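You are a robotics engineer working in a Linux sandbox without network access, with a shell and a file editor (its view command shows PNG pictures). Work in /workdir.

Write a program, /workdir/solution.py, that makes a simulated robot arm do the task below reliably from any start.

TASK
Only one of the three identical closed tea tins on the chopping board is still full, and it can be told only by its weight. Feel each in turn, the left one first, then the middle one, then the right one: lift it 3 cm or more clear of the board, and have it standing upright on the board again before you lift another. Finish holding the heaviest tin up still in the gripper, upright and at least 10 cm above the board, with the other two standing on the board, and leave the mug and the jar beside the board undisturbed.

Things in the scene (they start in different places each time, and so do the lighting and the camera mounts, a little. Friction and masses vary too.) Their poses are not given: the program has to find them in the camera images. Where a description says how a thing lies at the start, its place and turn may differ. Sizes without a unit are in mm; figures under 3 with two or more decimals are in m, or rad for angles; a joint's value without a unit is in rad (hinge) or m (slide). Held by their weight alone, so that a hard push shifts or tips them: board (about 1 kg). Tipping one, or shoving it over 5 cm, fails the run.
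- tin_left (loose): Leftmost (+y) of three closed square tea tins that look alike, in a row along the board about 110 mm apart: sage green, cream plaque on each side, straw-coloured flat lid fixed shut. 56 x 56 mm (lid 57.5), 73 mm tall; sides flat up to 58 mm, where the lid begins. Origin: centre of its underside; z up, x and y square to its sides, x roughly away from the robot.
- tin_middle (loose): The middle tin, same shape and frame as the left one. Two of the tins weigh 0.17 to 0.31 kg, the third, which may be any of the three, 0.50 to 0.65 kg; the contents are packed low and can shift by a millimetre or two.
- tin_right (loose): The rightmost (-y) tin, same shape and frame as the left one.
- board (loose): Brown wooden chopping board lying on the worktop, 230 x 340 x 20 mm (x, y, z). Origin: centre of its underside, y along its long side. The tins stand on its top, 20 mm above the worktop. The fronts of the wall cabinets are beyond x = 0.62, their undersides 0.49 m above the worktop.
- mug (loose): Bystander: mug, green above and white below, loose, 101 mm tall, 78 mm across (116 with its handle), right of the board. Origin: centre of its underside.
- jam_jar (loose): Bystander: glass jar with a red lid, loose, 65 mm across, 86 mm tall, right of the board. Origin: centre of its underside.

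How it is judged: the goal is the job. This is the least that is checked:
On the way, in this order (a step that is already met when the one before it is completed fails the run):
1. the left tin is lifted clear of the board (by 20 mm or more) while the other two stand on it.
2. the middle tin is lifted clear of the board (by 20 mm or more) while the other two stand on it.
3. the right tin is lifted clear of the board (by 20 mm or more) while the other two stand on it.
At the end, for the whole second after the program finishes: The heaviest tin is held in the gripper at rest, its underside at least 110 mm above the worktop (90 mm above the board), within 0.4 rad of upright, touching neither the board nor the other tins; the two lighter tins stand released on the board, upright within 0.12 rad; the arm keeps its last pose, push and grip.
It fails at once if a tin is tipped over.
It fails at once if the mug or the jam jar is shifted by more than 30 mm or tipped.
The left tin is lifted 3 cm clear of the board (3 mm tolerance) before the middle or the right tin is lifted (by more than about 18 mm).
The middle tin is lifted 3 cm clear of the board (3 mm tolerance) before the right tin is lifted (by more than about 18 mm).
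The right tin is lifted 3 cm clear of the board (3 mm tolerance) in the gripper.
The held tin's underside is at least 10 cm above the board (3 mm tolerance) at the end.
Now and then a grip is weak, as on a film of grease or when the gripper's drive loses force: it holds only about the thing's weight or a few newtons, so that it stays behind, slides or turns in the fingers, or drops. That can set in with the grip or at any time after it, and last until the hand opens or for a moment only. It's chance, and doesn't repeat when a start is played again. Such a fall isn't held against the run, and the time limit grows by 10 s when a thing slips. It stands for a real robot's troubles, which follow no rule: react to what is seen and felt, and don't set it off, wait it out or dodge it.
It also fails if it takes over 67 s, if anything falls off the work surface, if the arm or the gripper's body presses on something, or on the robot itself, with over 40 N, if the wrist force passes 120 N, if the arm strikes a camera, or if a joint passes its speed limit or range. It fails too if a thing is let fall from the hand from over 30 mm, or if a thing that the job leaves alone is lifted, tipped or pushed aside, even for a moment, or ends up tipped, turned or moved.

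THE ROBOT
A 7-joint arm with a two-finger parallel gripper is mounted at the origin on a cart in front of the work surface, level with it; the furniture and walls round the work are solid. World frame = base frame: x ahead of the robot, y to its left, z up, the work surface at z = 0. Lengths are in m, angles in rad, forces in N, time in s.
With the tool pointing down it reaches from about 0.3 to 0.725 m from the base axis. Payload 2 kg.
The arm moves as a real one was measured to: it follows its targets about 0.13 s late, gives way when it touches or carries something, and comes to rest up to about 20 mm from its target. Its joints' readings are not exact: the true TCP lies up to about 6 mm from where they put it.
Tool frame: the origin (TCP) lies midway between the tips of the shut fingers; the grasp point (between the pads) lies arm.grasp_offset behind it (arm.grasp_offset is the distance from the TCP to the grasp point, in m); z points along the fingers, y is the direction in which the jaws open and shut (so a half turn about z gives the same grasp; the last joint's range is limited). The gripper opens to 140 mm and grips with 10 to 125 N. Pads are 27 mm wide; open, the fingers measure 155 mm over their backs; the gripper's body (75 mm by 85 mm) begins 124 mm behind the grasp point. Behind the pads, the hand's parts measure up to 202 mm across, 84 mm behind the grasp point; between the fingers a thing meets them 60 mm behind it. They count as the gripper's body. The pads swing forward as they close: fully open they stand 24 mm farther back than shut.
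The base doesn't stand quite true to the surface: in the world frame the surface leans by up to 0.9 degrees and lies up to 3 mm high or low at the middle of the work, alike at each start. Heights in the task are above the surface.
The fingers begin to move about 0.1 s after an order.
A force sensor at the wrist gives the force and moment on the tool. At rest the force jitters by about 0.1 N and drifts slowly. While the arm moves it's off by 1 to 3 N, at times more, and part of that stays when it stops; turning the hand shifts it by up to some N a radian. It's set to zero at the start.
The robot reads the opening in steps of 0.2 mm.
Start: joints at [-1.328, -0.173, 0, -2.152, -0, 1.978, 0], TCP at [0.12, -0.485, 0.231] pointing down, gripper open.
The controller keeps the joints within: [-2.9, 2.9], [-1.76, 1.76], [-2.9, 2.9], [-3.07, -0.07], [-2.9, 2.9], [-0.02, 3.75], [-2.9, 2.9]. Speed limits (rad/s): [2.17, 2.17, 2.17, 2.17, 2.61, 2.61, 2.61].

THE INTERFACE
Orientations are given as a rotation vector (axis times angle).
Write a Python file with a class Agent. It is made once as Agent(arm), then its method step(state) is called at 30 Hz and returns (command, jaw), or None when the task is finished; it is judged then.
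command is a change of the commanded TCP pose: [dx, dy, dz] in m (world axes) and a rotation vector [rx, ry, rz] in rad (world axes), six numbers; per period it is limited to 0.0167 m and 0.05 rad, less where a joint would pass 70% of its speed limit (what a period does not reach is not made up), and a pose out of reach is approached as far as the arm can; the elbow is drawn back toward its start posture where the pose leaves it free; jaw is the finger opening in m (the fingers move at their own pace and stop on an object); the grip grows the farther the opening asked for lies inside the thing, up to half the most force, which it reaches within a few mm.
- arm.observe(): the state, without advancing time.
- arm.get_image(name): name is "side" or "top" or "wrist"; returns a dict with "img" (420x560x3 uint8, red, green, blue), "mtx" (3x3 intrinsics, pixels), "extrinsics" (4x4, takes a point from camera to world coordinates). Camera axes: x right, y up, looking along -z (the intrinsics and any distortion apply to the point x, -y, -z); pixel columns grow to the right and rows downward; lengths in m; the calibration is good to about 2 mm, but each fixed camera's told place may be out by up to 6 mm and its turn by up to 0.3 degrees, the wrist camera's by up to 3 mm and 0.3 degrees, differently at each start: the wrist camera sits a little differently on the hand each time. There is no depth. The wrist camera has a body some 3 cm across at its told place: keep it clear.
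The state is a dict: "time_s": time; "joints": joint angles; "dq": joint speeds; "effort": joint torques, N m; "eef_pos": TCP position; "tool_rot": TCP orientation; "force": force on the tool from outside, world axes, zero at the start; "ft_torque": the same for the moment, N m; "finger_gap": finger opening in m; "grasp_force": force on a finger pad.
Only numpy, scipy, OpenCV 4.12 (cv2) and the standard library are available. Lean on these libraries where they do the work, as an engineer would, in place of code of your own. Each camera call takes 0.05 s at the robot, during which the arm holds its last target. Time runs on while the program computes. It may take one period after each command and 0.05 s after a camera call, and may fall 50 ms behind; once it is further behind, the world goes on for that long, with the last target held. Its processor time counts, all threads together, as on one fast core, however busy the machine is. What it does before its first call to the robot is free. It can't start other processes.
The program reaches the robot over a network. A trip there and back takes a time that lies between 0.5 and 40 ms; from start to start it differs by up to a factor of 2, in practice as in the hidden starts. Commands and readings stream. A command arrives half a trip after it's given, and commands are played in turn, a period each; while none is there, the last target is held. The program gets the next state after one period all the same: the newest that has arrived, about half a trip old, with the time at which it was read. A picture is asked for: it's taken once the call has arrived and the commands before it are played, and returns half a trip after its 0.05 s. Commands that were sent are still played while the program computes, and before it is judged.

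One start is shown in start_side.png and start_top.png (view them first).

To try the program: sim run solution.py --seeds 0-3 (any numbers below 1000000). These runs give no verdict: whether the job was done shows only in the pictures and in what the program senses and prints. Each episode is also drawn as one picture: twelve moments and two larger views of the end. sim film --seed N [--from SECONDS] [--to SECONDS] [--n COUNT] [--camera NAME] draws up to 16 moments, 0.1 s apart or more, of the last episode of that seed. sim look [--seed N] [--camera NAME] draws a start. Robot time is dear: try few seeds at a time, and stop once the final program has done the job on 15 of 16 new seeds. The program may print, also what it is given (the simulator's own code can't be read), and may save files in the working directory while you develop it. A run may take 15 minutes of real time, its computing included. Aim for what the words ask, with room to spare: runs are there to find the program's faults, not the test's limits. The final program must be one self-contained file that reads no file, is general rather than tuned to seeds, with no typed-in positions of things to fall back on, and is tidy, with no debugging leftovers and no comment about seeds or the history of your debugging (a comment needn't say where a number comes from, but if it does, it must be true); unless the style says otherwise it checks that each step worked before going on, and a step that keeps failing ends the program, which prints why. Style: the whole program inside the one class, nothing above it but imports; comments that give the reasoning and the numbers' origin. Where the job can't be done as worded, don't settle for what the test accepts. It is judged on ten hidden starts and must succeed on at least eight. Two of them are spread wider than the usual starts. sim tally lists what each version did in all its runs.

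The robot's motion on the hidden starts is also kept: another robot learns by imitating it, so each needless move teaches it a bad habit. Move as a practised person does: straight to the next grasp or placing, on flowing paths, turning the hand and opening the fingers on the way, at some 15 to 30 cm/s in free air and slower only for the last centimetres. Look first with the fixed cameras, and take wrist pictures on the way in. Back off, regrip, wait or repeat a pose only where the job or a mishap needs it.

View /workdir/start_side.png

View /workdir/start_top.png

```bash
cd /workdir; ls -la; sim --help; sim run --help; sim look --help; nproc; python3 -V
```

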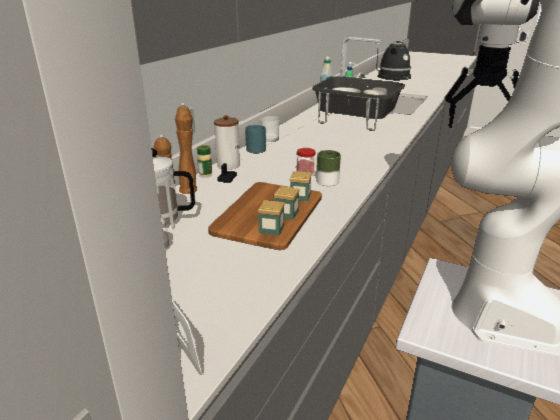

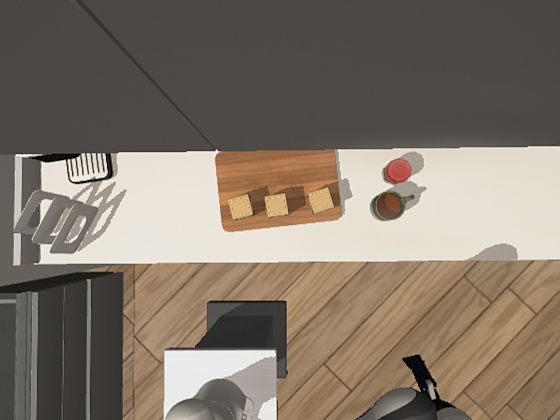

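```text
total 636
drwxr-xr-x  3 agent agent   4096 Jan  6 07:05 .
drwxr-xr-x 23 root  root    4096 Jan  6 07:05 ..
drwxr-xr-x  2 agent agent   4096 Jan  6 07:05 pics
-rw-r--r--  1 agent agent 364477 Jan  1  1970 start_side.png
-rw-r--r--  1 agent agent 273493 Jan  1  1970 start_top.png
usage: sim [-h] {run,look,film,tally} ...

positional arguments:
  {run,look,film,tally}

options:
  -h, --help            show this help message and exit
usage: sim run [-h] [--seeds SEEDS] [--film] program

positional arguments:
  program

options:
  -h, --help     show this help message and exit
  --seeds SEEDS
  --film
usage: sim look [-h] [--seed SEED] [--camera CAMERA]

options:
  -h, --help       show this help message and exit
  --seed SEED
  --camera CAMERA
4
Python 3.13.15
```

```bash
cd /workdir; ls pics; sim look --seed 1; sim look --seed 2 --camera wrist; sim look --seed 3; sim film --help; sim tally; ls pics; python3 -c "import numpy,scipy,cv2;print(numpy.__version__,scipy.__version__,cv2.__version__)"; pip list 2>/dev/null
```

```text
picture: /workdir/pics/look_1.png
picture: /workdir/pics/look_2.png
picture: /workdir/pics/look_3.png
usage: sim film [-h] [--seed SEED] [--from START] [--to STOP] [--n N]
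                [--camera CAMERA]

options:
  -h, --help       show this help message and exit
  --seed SEED
  --from START
  --to STOP
  --n N
  --camera CAMERA
no runs yet
look_1.png
look_2.png
look_3.png
2.3.5 1.16.1 4.12.0
```

View /workdir/pics/look_1.png

View /workdir/pics/look_2.png

View /workdir/pics/look_3.png

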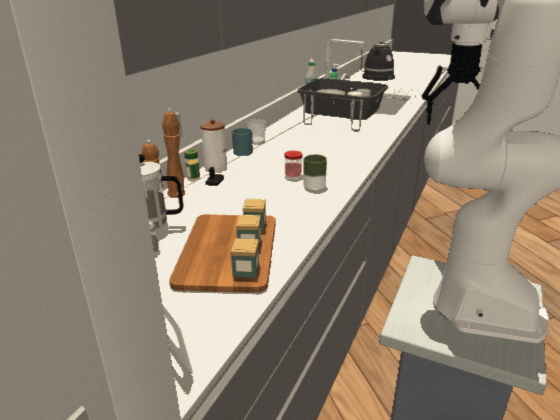

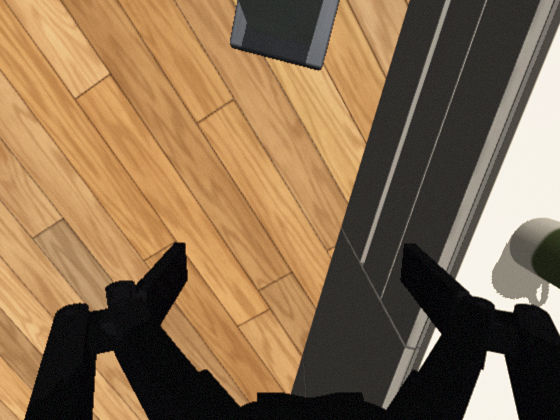

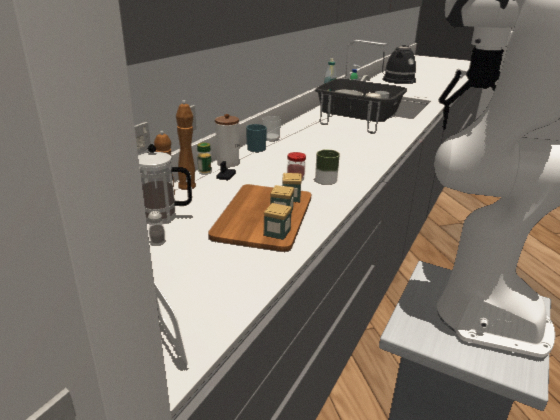

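```bash
cd /workdir; mkdir -p data; cat > probe.py <<'E'
import numpy as np, pickle, time, os
class Agent:
    def __init__(s, arm):
        s.arm=arm
    def step(s, st):
        d={n:s.arm.get_image(n) for n in ("top","side","wrist")}
        d['st']=st
        k=len(os.listdir('/workdir/data'))
        pickle.dump(d,open('/workdir/data/p_%d.pkl'%time.time_ns(),'wb'))
        np.set_printoptions(precision=4,suppress=True)
        print(st, s.arm.grasp_offset, [a for a in dir(s.arm) if a[0]!='_'])
        for n in ("top","side","wrist"): print(n,list(d[n]),d[n]['mtx'],d[n]['extrinsics'])
        return None
E
sim run probe.py --seeds 0-1; ls data; for s in 4 5 6 7 8 9 10 11; do sim look --seed $s --camera top; done
```

```text
seed 0: ran (1.47 s)
  peaks (forces smoothed over 0.04 s; joint_speed as a share of its limit): {'wrist_N': 0.08, 'joint_speed': 0.0}
  printed:
    {'time_s': 0.0, 'joints': array([-1.328 , -0.1727,  0.0001, -2.1519, -0.    ,  1.9783,  0.    ]), 'dq': array([-0.0011,  0.0004, -0.0009,  0.0008,  0.0007,  0.0025,  0.0002]), 'effort': array([ -0.3769, -25.8786,  -0.5456,  23.9481,   0.6151,   2.5877,
            -0.0416]), 'eef_pos': array([ 0.1202, -0.4851,  0.2307]), 'tool_rot': array([-2.4737,  1.9356,  0.0012]), 'force': array([0., 0., 0.]), 'ft_torque': array([-0.0018, -0.0012, -0.0027]), 'grasp_force': 0.0, 'finger_gap': 0.140049} 0.0188 ['Unreachable', 'get_image', 'grasp_offset', 'observe']
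    top ['img', 'mtx', 'extrinsics'] [[481.4485   0.     277.2665]
     [  0.     481.4485 207.9473]
     [  0.       0.       1.    ]] [[ 0.0027  0.9972 -0.0746  0.4725]
     [-1.      0.0029  0.0031 -0.1675]
     [ 0.0033  0.0746  0.9972  1.3572]
     [ 0.      0.      0.      1.    ]]
    side ['img', 'mtx', 'extrinsics'] [[453.9156   0.     279.6704]
     [  0.     453.9156 204.5154]
     [  0.       0.       1.    ]] [[-0.8946  0.1722 -0.4124  0.0011]
     [-0.4462 -0.3969  0.8021  0.8693]
     [-0.0256  0.9016  0.4319  0.6197]
     [ 0.      0.      0.      1.    ]]
    wrist ['img', 'mtx', 'extrinsics'] [[330.7746   0.     280.3365]
     [  0.     330.7746 209.8104]
     [  0.       0.       1.    ]] [[ 0.9706 -0.2326 -0.0614  0.093 ]
     [ 0.2406  0.9395  0.2437 -0.4057]
     [ 0.001  -0.2513  0.9679  0.4549]
     [ 0.      0.      0.      1.    ]]
seed 1: ran (1.47 s)
  peaks (forces smoothed over 0.04 s; joint_speed as a share of its limit): {'wrist_N': 0.08, 'joint_speed': 0.0}
  printed:
    {'time_s': 0.0, 'joints': array([-1.328 , -0.1727,  0.0001, -2.1519,  0.    ,  1.9783, -0.    ]), 'dq': array([-0.001 ,  0.0009,  0.0013,  0.0018,  0.0009,  0.0016,  0.0006]), 'effort': array([ -0.3725, -25.8462,  -0.5301,  23.9867,   0.6439,   2.6001,
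            -0.0422]), 'eef_pos': array([ 0.1202, -0.4851,  0.2307]), 'tool_rot': array([-2.4737,  1.9356,  0.0012]), 'force': array([0., 0., 0.]), 'ft_torque': array([ 0.0027, -0.0061,  0.0018]), 'grasp_force': 0.0, 'finger_gap': 0.140049} 0.0188 ['Unreachable', 'get_image', 'grasp_offset', 'observe']
    top ['img', 'mtx', 'extrinsics'] [[481.4485   0.     277.2665]
     [  0.     481.4485 207.9473]
     [  0.       0.       1.    ]] [[-0.0194  0.9986 -0.05    0.4723]
     [-0.9998 -0.019   0.0083 -0.1782]
     [ 0.0074  0.0502  0.9987  1.3527]
     [ 0.      0.      0.      1.    ]]
    side ['img', 'mtx', 'extrinsics'] [[453.9156   0.     279.6704]
     [  0.     453.9156 204.5154]
     [  0.       0.       1.    ]] [[-0.9024  0.1788 -0.3922  0.0184]
     [-0.4306 -0.414   0.802   0.8743]
     [-0.019   0.8926  0.4505  0.6431]
     [ 0.      0.      0.      1.    ]]
    wrist ['img', 'mtx', 'extrinsics'] [[330.7746   0.     280.3365]
     [  0.     330.7746 209.8104]
     [  0.       0.       1.    ]] [[ 0.9706 -0.2326 -0.0614  0.093 ]
     [ 0.2406  0.9395  0.2437 -0.4057]
     [ 0.001  -0.2513  0.9679  0.4549]
     [ 0.      0.      0.      1.    ]]
2 run
p_1799219189211593828.pkl
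p_1799219189903707767.pkl
picture: /workdir/pics/look_4.png
picture: /workdir/pics/look_5.png
picture: /workdir/pics/look_6.png
picture: /workdir/pics/look_7.png
picture: /workdir/pics/look_8.png
picture: /workdir/pics/look_9.png
picture: /workdir/pics/look_10.png
picture: /workdir/pics/look_11.png
```

```bash
cd /workdir; for s in 12 13 14 15 16 17 18 19; do sim look --seed $s --camera top >/dev/null; done; python3 -c "
import cv2,numpy as np
ims=[cv2.imread(f'pics/look_{i}.png')[90:300,100:500] for i in range(4,20)]
cv2.imwrite('m.png',np.vstack([np.hstack(ims[i:i+4]) for i in range(0,16,4)]))
im=cv2.imread('start_top.png')[130:250,200:360]
im2=cv2.imread('start_side.png')[150:270,190:350]
cv2.imwrite('z.png',cv2.resize(np.hstack([im,im2]),None,fx=5,fy=5,interpolation=cv2.INTER_NEAREST))
"
```

View /workdir/m.png

View /workdir/z.png

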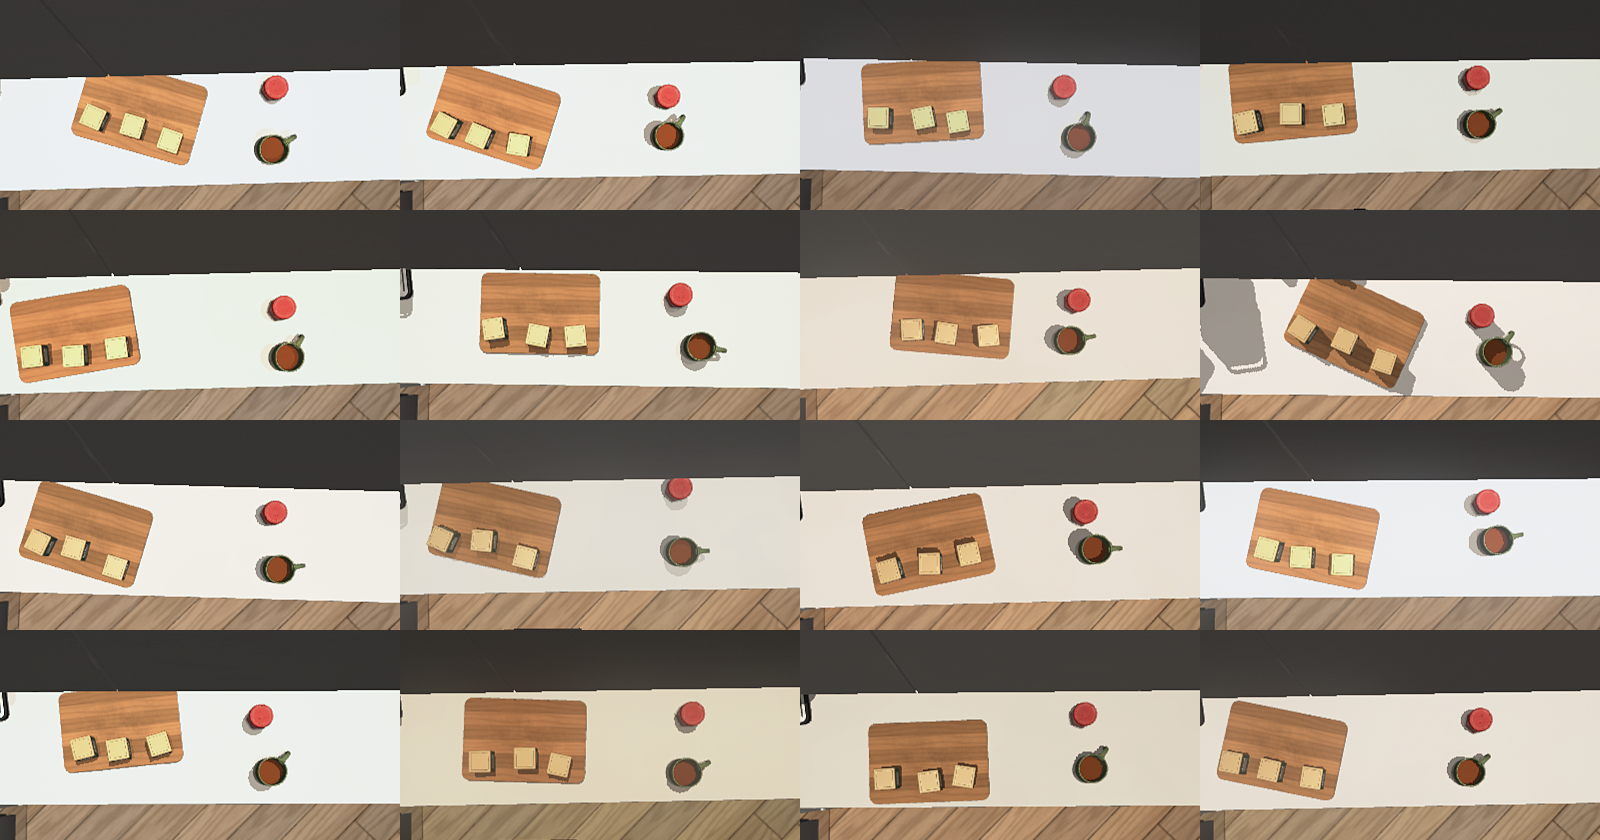

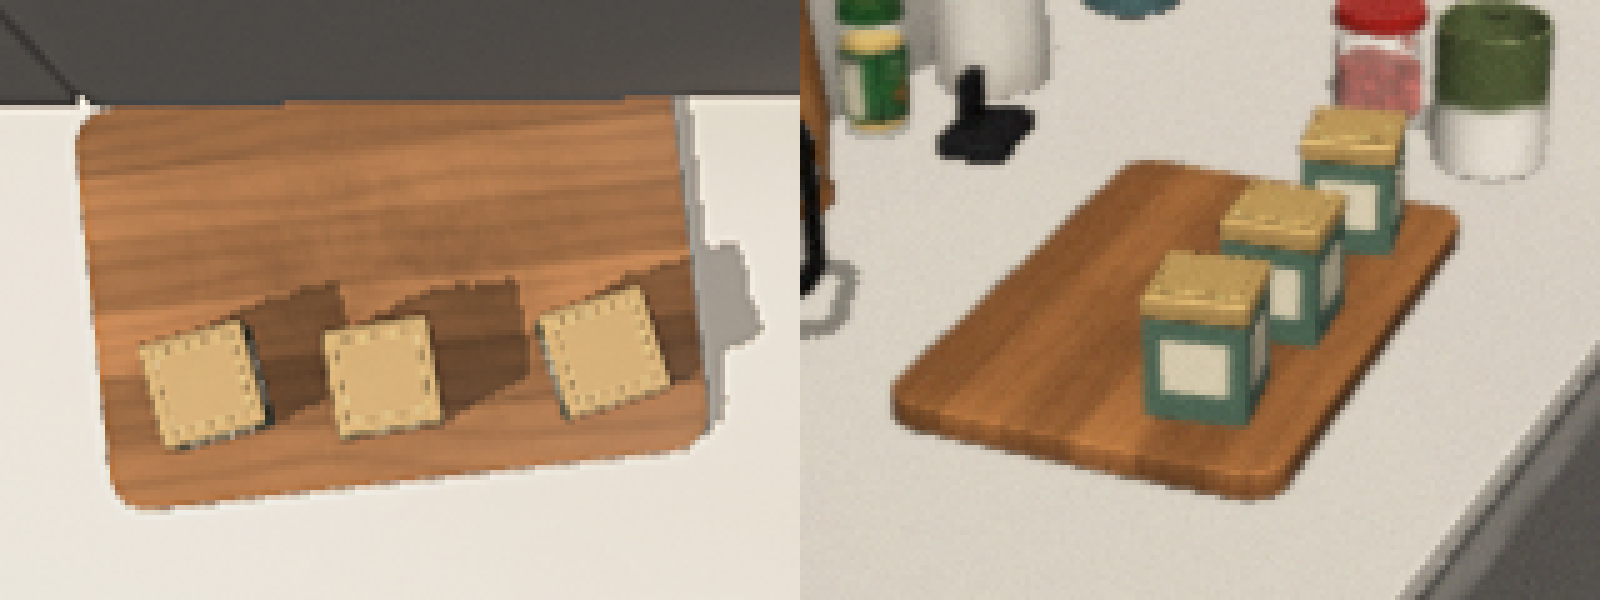

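```bash
cd /workdir; for s in $(seq 20 43); do sim look --seed $s --camera top >/dev/null; done; cat > col.py <<'E'
import cv2,numpy as np
out=[]
for i in range(4,44):
    im=cv2.imread(f'pics/look_{i}.png')
    hsv=cv2.cvtColor(im,cv2.COLOR_BGR2HSV_FULL).astype(float); H=hsv[...,0]*360/256;S=hsv[...,1]/255;V=hsv[...,2]
    m=((H>31)&(H<80)&(S>.2)&(S<.7)&(V>120)).astype(np.uint8)
    m[260:]=0
    mo=cv2.morphologyEx(m,cv2.MORPH_OPEN,np.ones((7,7)))
    n,l,s,c=cv2.connectedComponentsWithStats(mo)
    b=(H>10)&(H<31)&(S>.4); b[250:]=0
    w=(S<.3)&(V>160); w[260:]=0
    f=lambda k:'H%3.0f S%.2f V%3.0f'%(np.median(H[k]),np.median(S[k]),np.median(V[k]))
    print(i,s[1:,4],'lid',f(mo>0),'board',f(b),'top',f(w))
    o=im.copy();o[m>0]=(255,0,255);out.append(np.vstack([im[120:270,80:400],o[120:270,80:400]]) if 0 else im[120:270,80:400])
cv2.imwrite('m.png',np.vstack([np.hstack(out[i:i+4]) for i in range(16,40,4)]))
E
python3 col.py
```

View /workdir/m.png

```text
4 [447 447 424] lid H 58 S0.28 V236 board H 27 S0.56 V202 top H193 S0.02 V240
5 [423 436 379] lid H 56 S0.31 V235 board H 25 S0.57 V205 top H135 S0.02 V240
6 [442 416 322] lid H 53 S0.28 V219 board H 25 S0.51 V173 top H228 S0.02 V223
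7 [483 476 464] lid H 44 S0.36 V223 board H 27 S0.56 V166 top H 66 S0.04 V225
8 [224 458 410] lid H 62 S0.28 V237 board H 25 S0.58 V204 top H 97 S0.04 V240
9 [442 425 382] lid H 52 S0.31 V237 board H 27 S0.56 V184 top H 73 S0.04 V239
10 [460 444 447] lid H 38 S0.38 V233 board H 25 S0.54 V171 top H 37 S0.10 V233
11 [435 435 463] lid H 37 S0.42 V222 board H 27 S0.55 V165 top H 34 S0.06 V237
12 [428 441 417] lid H 44 S0.35 V238 board H 27 S0.55 V181 top H 42 S0.04 V241
13 [443 475 453] lid H 38 S0.38 V223 board H 27 S0.52 V162 top H 42 S0.07 V225
14 [474 469 464] lid H 37 S0.41 V227 board H 25 S0.56 V164 top H 37 S0.09 V232
15 [450 434 386] lid H 55 S0.29 V235 board H 27 S0.51 V206 top H210 S0.02 V240
16 [438 446 454] lid H 49 S0.35 V235 board H 27 S0.56 V190 top H105 S0.02 V240
17 [478 473 455] lid H 37 S0.43 V222 board H 25 S0.56 V162 top H 44 S0.15 V224
18 [436 450 428] lid H 38 S0.39 V228 board H 27 S0.56 V153 top H 39 S0.12 V223
19 [436 425 446] lid H 37 S0.40 V223 board H 25 S0.53 V167 top H 37 S0.08 V230
20 [412 425 439] lid H 37 S0.42 V184 board H 27 S0.55 V135 top H 37 S0.11 V201
21 [449 452 438] lid H 39 S0.36 V234 board H 27 S0.51 V182 top H 39 S0.04 V241
22 [399 401 398] lid H 56 S0.28 V237 board H 25 S0.57 V200 top H120 S0.01 V239
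23 [425 433 436] lid H 35 S0.45 V201 board H 25 S0.57 V140 top H 35 S0.15 V219
24 [433 258 185] lid H 60 S0.25 V233 board H 27 S0.55 V208 top H225 S0.02 V237
25 [452 440 441] lid H 37 S0.42 V226 board H 25 S0.53 V173 top H 35 S0.07 V239
26 [433 442 447] lid H 41 S0.35 V231 board H 27 S0.53 V167 top H 34 S0.04 V231
27 [436 442 446] lid H 38 S0.42 V222 board H 27 S0.56 V163 top H 41 S0.07 V231
28 [476 462 471] lid H 41 S0.36 V232 board H 27 S0.54 V170 top H 30 S0.03 V237
29 [432 436 421] lid H 38 S0.41 V231 board H 27 S0.56 V171 top H 37 S0.09 V235
30 [430 439 441] lid H 37 S0.40 V197 board H 27 S0.52 V150 top H 32 S0.05 V225
31 [377 213 360] lid H 58 S0.26 V238 board H 27 S0.56 V184 top H 66 S0.05 V239
32 [464 401 329] lid H 58 S0.29 V225 board H 27 S0.54 V186 top H217 S0.02 V230
33 [470 457 455] lid H 44 S0.36 V237 board H 27 S0.53 V185 top H240 S0.00 V240
34 [459 472 460] lid H 48 S0.35 V234 board H 27 S0.54 V188 top H 73 S0.06 V238
35 [464 466 454] lid H 44 S0.35 V234 board H 27 S0.51 V177 top H 48 S0.06 V236
36 [459 461 458] lid H 46 S0.37 V230 board H 27 S0.55 V186 top H 84 S0.04 V236
37 [462 447 452] lid H 51 S0.32 V233 board H 27 S0.56 V180 top H 80 S0.03 V236
38 [479 474 462] lid H 46 S0.35 V227 board H 27 S0.53 V179 top H100 S0.02 V231
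39 [414 458 450] lid H 51 S0.31 V236 board H 27 S0.56 V188 top H 90 S0.02 V240
40 [428 432 438] lid H 46 S0.32 V239 board H 27 S0.53 V175 top H 38 S0.05 V238
41 [434 448 449] lid H 39 S0.37 V233 board H 25 S0.52 V167 top H 37 S0.09 V228
42 [431 375 452] lid H 53 S0.28 V227 board H 27 S0.51 V175 top H 90 S0.02 V230
43 [371 428 447] lid H 52 S0.32 V237 board H 25 S0.58 V193 top H 68 S0.06 V240
```

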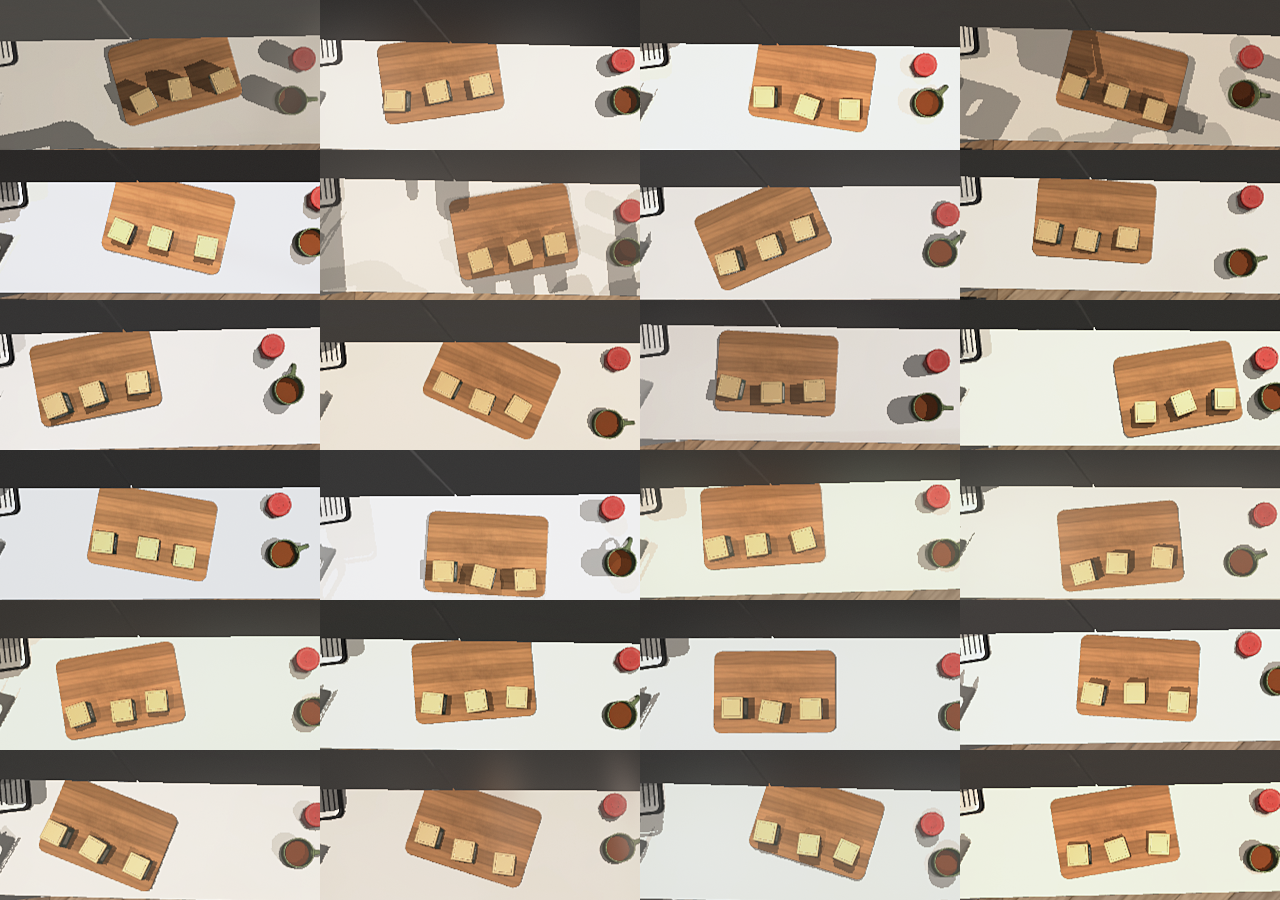

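```bash
cd /workdir; cat > exp1.py <<'E'
import numpy as np, cv2, pickle, time
from scipy.spatial.transform import Rotation as Rot
from scipy.interpolate import CubicSpline
class Agent:
    def __init__(s, arm):
        s.arm=arm; s.g=None; s.log=[]; s.ims=[]; s.tag=''
    def step(s, st):
        s.st=st
        if s.g is None:
            s.cmd=st['eef_pos'].copy(); s.R=Rot.from_rotvec(st['tool_rot']); s.ref=s.cmd.copy(); s.off=np.zeros(3); s.jaw=.14
            s.yaw=np.arctan2(*s.R.as_matrix()[1::-1,0]); s.g=s.run()
        try: next(s.g)
        except StopIteration:
            pickle.dump((s.log,s.ims),open('/workdir/data/e_%d.pkl'%time.time_ns(),'wb')); return None
        R=Rot.from_euler('xz',[np.pi,s.yaw]); d=s.ref+s.off-s.cmd; s.cmd=s.cmd+d; r=(R*s.R.inv()).as_rotvec(); s.R=R
        s.log.append(dict(st,cmd=s.cmd.copy(),ref=s.ref.copy(),yaw=s.yaw,jaw=s.jaw,tag=s.tag))
        return np.r_[d,r],s.jaw
    def pic(s,n='wrist'):
        d=s.arm.get_image(n); d['st']=s.arm.observe(); d['tag']=s.tag; d['name']=n; s.ims.append(d); return d
    def move(s,pts,T,yaw=None,pics=()):
        P=np.array([s.ref]+list(pts)); u=np.r_[0,np.cumsum(np.linalg.norm(np.diff(P,axis=0),axis=1))]; c=CubicSpline(u/u[-1],P,bc_type='natural')
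        n=int(T*30); y0=s.yaw
        for i in range(1,n+1):
            a=i/n; a=a*a*(3-2*a); s.ref=c(a)
            if yaw is not None: s.yaw=y0+(yaw-y0)*a
            if i in [int(p*n) for p in pics]: s.pic()
            yield
    def wait(s,T):
        for i in range(int(T*30)): yield
    def servo(s,T):
        for i in range(int(T*30)):
            s.off+=.1*(s.ref-s.st['eef_pos']); yield
    def run(s):
        d=s.pic('top'); hsv=cv2.cvtColor(d['img'],cv2.COLOR_RGB2HSV_FULL).astype(float); H=hsv[...,0]*360/256;S=hsv[...,1]/255;V=hsv[...,2]
        m=((H>31)&(H<80)&(S>.2)&(S<.7)&(V>120)).astype(np.uint8); m[260:]=0
        m=cv2.morphologyEx(m,cv2.MORPH_OPEN,np.ones((5,5))); tins=[]
        for c in cv2.findContours(m,0,1)[0]:
            if len(c)<50: continue
            c=c[:,0].astype(float);K=d['mtx'];E=d['extrinsics']
            r=np.c_[(c[:,0]-K[0,2])/K[0,0],-(c[:,1]-K[1,2])/K[0,0],-np.ones(len(c))]@E[:3,:3].T
            p=E[:3,3]+r*((.093-E[2,3])/r[:,2:])
            (x,y),wh,a=cv2.minAreaRect(p[:,:2].astype(np.float32)); tins.append((x,y,np.radians((a+45)%90-45)))
        tins.sort(key=lambda t:-t[1]); print(tins)
        s.jaw=.1
        for k,(x,y,a) in enumerate(tins):
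            s.tag='go%d'%k
            if k==0: yield from s.move([(.33,-.22,.22),(x,y,.13)],3,a-np.pi/2,(.6,.75,.9))
            else: yield from s.move([(x,y,.13)],1,a-np.pi/2,(.5,))
            yield from s.wait(.7); s.tag='servo'; yield from s.servo(1); s.pic()
            s.tag='down'; yield from s.move([(x,y,.043)],.9,pics=(.5,)); yield from s.wait(.6); s.pic()
            s.tag='close'; s.jaw=.045; yield from s.wait(1.2); s.pic()
            s.tag='up'; yield from s.move([(x,y,.1)],.7); s.tag='hold'; yield from s.wait(1.2); s.pic()
            s.tag='put'; yield from s.move([(x,y,.043)],.9);  yield from s.wait(.6)
            s.tag='open'; s.jaw=.1; yield from s.wait(.8); s.pic()
            s.tag='rise'; yield from s.move([(x,y,.13)],.7)
E
sim run exp1.py --seeds 0; ls data pics | grep -v look; python3 -c "import matplotlib"
```

```text
seed 0: stopped at 4.43 s: the arm or the gripper's body pressed on something with over 40 N (arm wrist2 on wall_cabinet_0_c0) (4.43 s)
  peaks (forces smoothed over 0.04 s; joint_speed as a share of its limit): {'wrist_N': 2.88, 'joint_speed': 0.4}
  printed:
    [(0.5933281183242798, -0.0003293082118034363, np.float64(-0.2956091499440869)), (0.5460942983627319, -0.09923560172319412, np.float64(-0.5838447391990441)), (0.5042258501052856, -0.22000743448734283, np.float64(-0.517457725861658))]
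seed 0 drawn, picture: /workdir/pics/film_3_0.png
1 run
data:
p_1799219189211593828.pkl
p_1799219189903707767.pkl

pics:
film_3_0.png
Traceback (most recent call last):
  File "<string>", line 1, in <module>
    import matplotlib
ModuleNotFoundError: No module named 'matplotlib'
```

View /workdir/pics/film_3_0.png

```bash
cd /workdir; python3 -c "
import pickle,glob,cv2,numpy as np
o=[]
for f in sorted(glob.glob('data/p_*')):
    d=pickle.load(open(f,'rb')); o.append(np.hstack([d[n]['img'][...,::-1] for n in ('top','side','wrist')]))
cv2.imwrite('m.png',np.vstack(o))"
```

View /workdir/m.png

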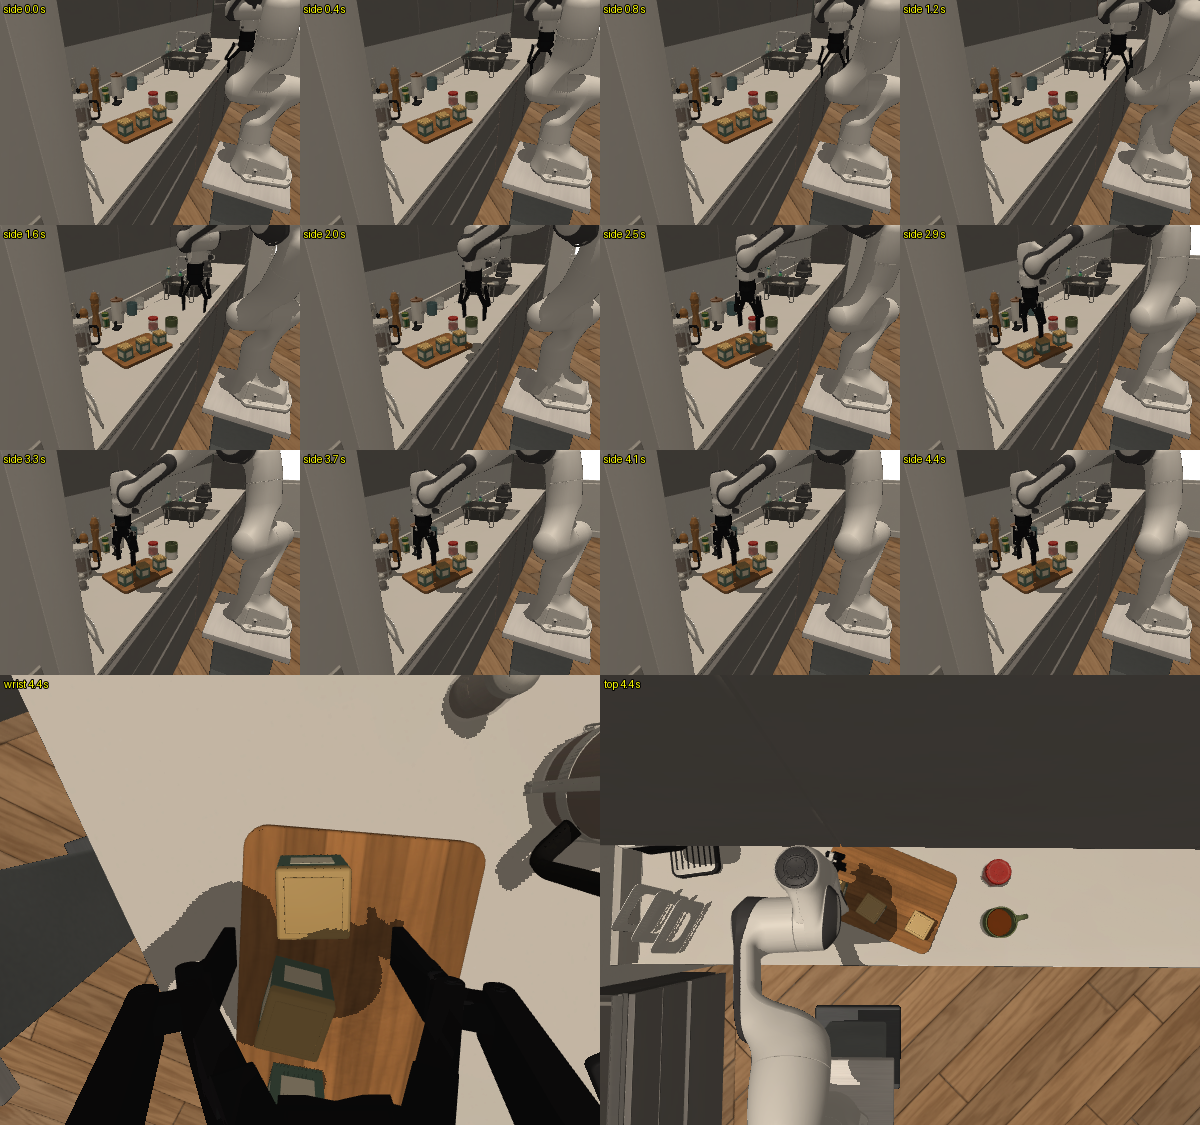

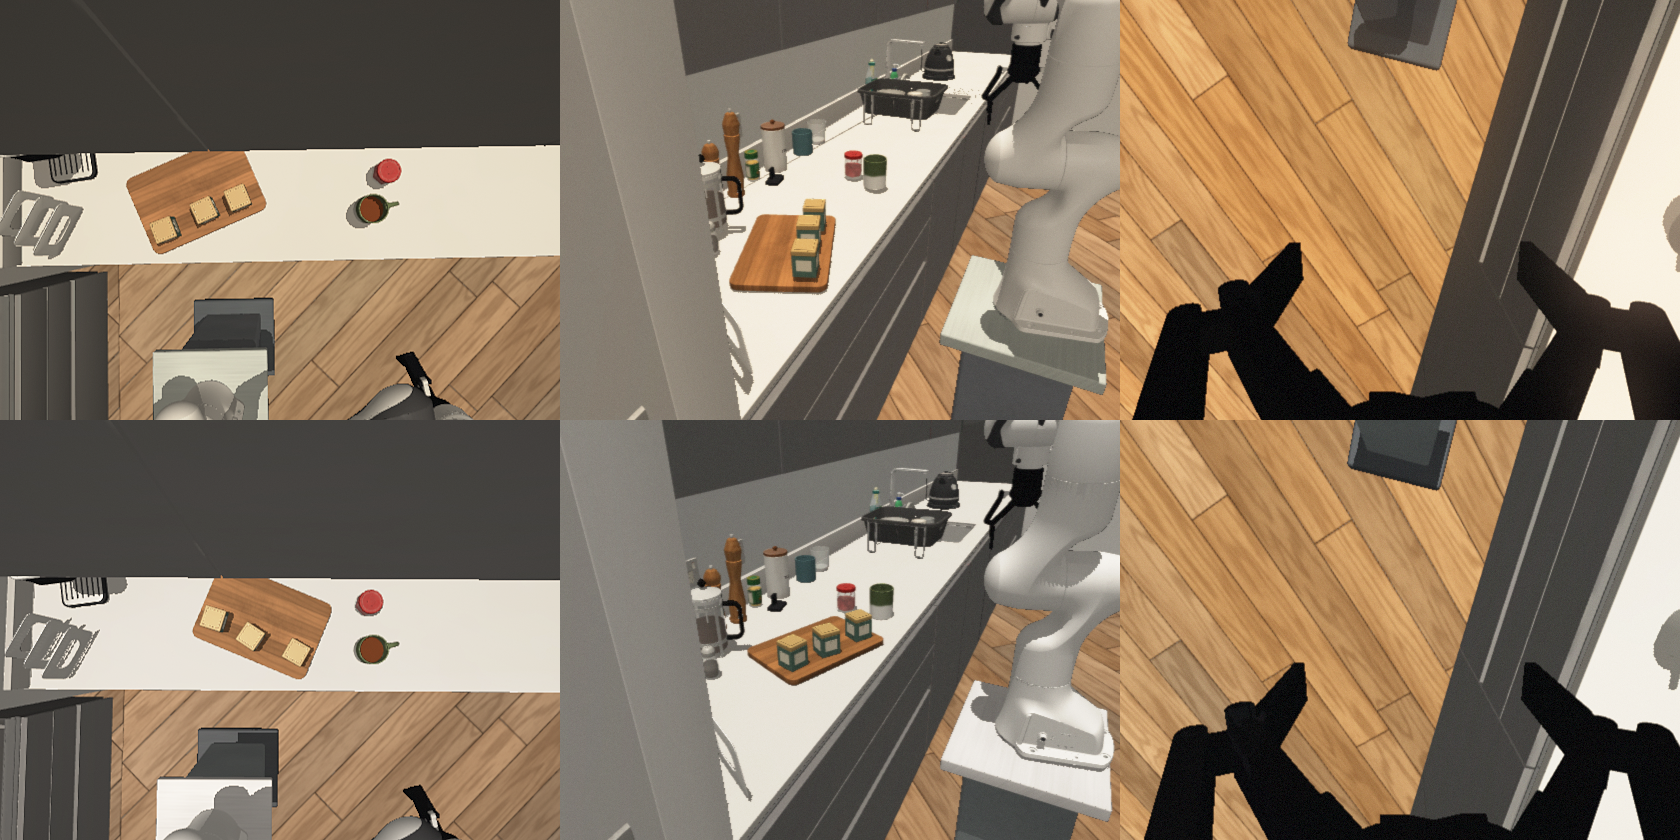

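```bash
cd /workdir; cat > st.py <<'E'
import cv2,numpy as np
for i in range(4,44):
    im=cv2.imread(f'pics/look_{i}.png')
    hsv=cv2.cvtColor(im,cv2.COLOR_BGR2HSV_FULL).astype(float); H=hsv[...,0]*360/256;S=hsv[...,1]/255;V=hsv[...,2]
    w=(S<.3)&(V>160); w[260:]=0
    m=((H>31)&(H<90)&(S>np.median(S[w])+.12)&(S<.7)&(V>120)).astype(np.uint8); m[250:]=0
    m=cv2.morphologyEx(m,cv2.MORPH_OPEN,np.ones((5,5)));T=[]
    for c in cv2.findContours(m,0,1)[0]:
        if len(c)<50: continue
        c=c[:,0].astype(np.float32); p=np.c_[.545-(c[:,1]-208)*.00262,-.17-(c[:,0]-277)*.00262].astype(np.float32)
        (x,y),wh,a=cv2.minAreaRect(p); T.append((x,y,np.radians((a+45)%90-45)))
    T.sort(key=lambda t:-t[1]);T=np.array(T)
    def gap(a,b):
        g=np.linspace(-.029,.029,30); P=np.array(np.meshgrid(g,g)).reshape(2,-1).T
        R=lambda t:np.array([[np.cos(t),-np.sin(t)],[np.sin(t),np.cos(t)]])
        q=(P@R(b[2]).T+b[:2]-a[:2])@R(a[2]); q=q[abs(q[:,0])<.025]
        return abs(q[:,1]).min()-.029 if len(q) else .1
    print(i,len(T),(T[:,0]*1000).round(),(T[:,1]*1000).round(),np.degrees(T[:,2]).round(),[round(1000*gap(T[a],T[b])) for a,b in((0,1),(1,0),(1,2),(2,1))])
def fk(q):
    a=[0,0,0,.0825,-.0825,0,.088,0];d=[.333,0,.316,0,.384,0,0,.107];al=[0,-1,1,1,-1,1,1,0];T=np.eye(4)
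    for i in range(8):
        t=q[i] if i<7 else 0;A=al[i]*np.pi/2;c,s,ca,sa=np.cos(t),np.sin(t),np.cos(A),np.sin(A)
        T=T@np.array([[c,-s,0,a[i]],[s*ca,c*ca,-sa,-sa*d[i]],[s*sa,c*sa,ca,ca*d[i]],[0,0,0,1]])
    return T
print(fk([-1.328,-.1727,0,-2.1519,0,1.9783,0]).round(3))
E
python3 st.py
python3 - <<'E'
s=open('/workdir/exp1.py').read()
s=s.replace("R=Rot.from_euler('xz',[np.pi,s.yaw])","R=Rot.from_euler('xyz',[np.pi,-s.lean,s.yaw])").replace("s.tag=''","s.tag=''; s.lean=0")
s=s.replace("y0=s.yaw\n","y0=s.yaw; l0=s.lean\n").replace("s.yaw=y0+(yaw-y0)*a","s.yaw=y0+(yaw-y0)*a; s.lean=l0+(.35-l0)*a")
s=s.replace("a-np.pi/2","a").replace("s.jaw=.1\n","s.jaw=.084\n").replace("s.jaw=.1;","s.jaw=.084;").replace(".043",".055").replace("(x,y,.1)","(x,y,.11)").replace("(.33,-.22,.22)","(.36,-.22,.22)")
s=s.replace("            s.tag='go%d'%k\n","            s.tag='go%d'%k; x+=.006*np.cos(a); y+=.006*np.sin(a)\n")
open('/workdir/exp1.py','w').write(s)
E
sim run exp1.py --seeds 0
```

```text
4 3 [549. 526. 487.] [  52.  -51. -149.] [-23. -16. -18.] [45, 45, 46, 45]
5 3 [528. 500. 476.] [181.  91. -14.] [-27. -23.  -9.] [35, 34, 46, 44]
6 3 [546. 547. 537.] [  91.  -27. -118.] [ 0. 11.  9.] [54, 57, 29, 29]
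7 3 [535. 557. 555.] [175.  57. -54.] [11.  0.  6.] [58, 60, 50, 51]
8 3 [472. 473. 494.] [214. 104.  -9.] [0. 0. 8.] [52, 52, 54, 53]
9 3 [544. 527. 525.] [  51.  -65. -164.] [  8. -11.   6.] [56, 51, 37, 36]
10 3 [541. 532. 525.] [   2.  -88. -198.] [ 0. -8.  0.] [30, 29, 49, 48]
11 3 [545. 513. 464.] [  29.  -83. -186.] [-34. -27.   0.] [55, 53, 46, 53]
12 3 [536. 520. 469.] [197. 103.  -5.] [-27. -17. -18.] [33, 32, 60, 60]
13 3 [545. 540. 495.] [190.  81. -31.] [-24.  -5. -14.] [47, 43, 60, 58]
14 3 [460. 479. 505.] [  64.  -44. -147.] [16.  4. 11.] [47, 48, 46, 45]
15 3 [517. 497. 477.] [121.  32. -77.] [-15.   0.   0.] [27, 30, 51, 51]
16 3 [546. 543. 556.] [  80.  -13. -121.] [14.  9. 16.] [31, 30, 48, 49]
17 3 [510. 520. 501.] [  85.  -32. -122.] [  0.   0. -13.] [60, 60, 30, 28]
18 3 [465. 462. 471.] [  74.  -42. -134.] [ 0.  0. -8.] [57, 57, 31, 32]
19 3 [509. 489. 468.] [215. 114.   3.] [-11. -14.  -9.] [44, 44, 53, 53]
20 3 [510. 543. 566.] [ -29. -124. -238.] [27. 11. 23.] [38, 38, 52, 54]
21 3 [514. 536. 553.] [151.  40. -75.] [ 0. 11. 11.] [52, 50, 58, 58]
22 3 [523. 497. 489.] [  24.  -90. -200.] [  0. -18.   0.] [55, 52, 49, 45]
23 3 [553. 526. 487.] [  50.  -62. -163.] [-21. -17. -16.] [56, 55, 50, 50]
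24 3 [565. 546. 522.] [  31.  -71. -193.] [-22. -16. -11.] [43, 43, 65, 64]
25 3 [488. 508. 530.] [ -73. -177. -270.] [16. 18. 11.] [47, 47, 35, 35]
26 3 [481. 522. 570.] [119.  11. -78.] [15. 21. 18.] [56, 56, 41, 41]
27 3 [565. 542. 547.] [119.  17. -92.] [-11. -11.  -8.] [47, 47, 48, 48]
28 3 [500. 531. 561.] [205. 108. -13.] [21. 18.  7.] [43, 43, 62, 63]
29 3 [554. 510. 492.] [  17.  -76. -172.] [-27. -22. -31.] [43, 43, 34, 35]
30 3 [549. 535. 541.] [ 114.    3. -108.] [-12.   0.   0.] [50, 51, 53, 53]
31 3 [483. 507. 517.] [-137. -239. -347.] [ 0. 18.  0.] [41, 39, 47, 44]
32 3 [535. 519. 497.] [  78.  -39. -135.] [-6. -9. -9.] [59, 59, 41, 41]
33 3 [462. 456. 451.] [  25.  -81. -190.] [0. 0. 0.] [48, 48, 51, 51]
34 3 [520. 528. 543.] [148.  43. -81.] [13.  8. 15.] [45, 44, 63, 65]
35 3 [462. 481. 495.] [  25.  -64. -182.] [0. 0. 0.] [31, 31, 60, 60]
36 3 [476. 487. 511.] [143.  28. -61.] [18.  6.  0.] [54, 52, 31, 31]
37 3 [507. 512. 523.] [  54.  -61. -169.] [0. 9. 0.] [54, 54, 47, 47]
38 3 [494. 484. 491.] [ 106.    6. -101.] [ 0. -9.  0.] [40, 39, 45, 44]
39 3 [531. 533. 510.] [   1. -110. -224.] [-9.  0.  0.] [49, 48, 56, 56]
40 3 [560. 517. 473.] [207. 105.  -9.] [-27. -31. -27.] [50, 51, 62, 61]
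41 3 [556. 513. 478.] [  67.  -27. -134.] [-16. -10.  -6.] [41, 42, 52, 52]
42 3 [563. 528. 510.] [  19.  -94. -194.] [-10.  -7. -24.] [58, 59, 37, 39]
43 3 [502. 515. 531.] [  40.  -64. -174.] [ 0. 18.  0.] [40, 41, 49, 48]
[[ 0.24  -0.971 -0.     0.12 ]
 [-0.971 -0.24   0.001 -0.485]
 [-0.001  0.    -1.     0.475]
 [ 0.     0.     0.     1.   ]]
seed 0: ran (35.68 s)
  peaks (forces smoothed over 0.04 s; joint_speed as a share of its limit): {'wrist_N': 10.83, 'joint_speed': 0.25}
  printed:
    [(0.5933281183242798, -0.0003293082118034363, np.float64(-0.2956091499440869)), (0.5460942983627319, -0.09923560172319412, np.float64(-0.5838447391990441)), (0.5042258501052856, -0.22000743448734283, np.float64(-0.517457725861658))]
seed 0 drawn, picture: /workdir/pics/film_4_0.png
1 run
```

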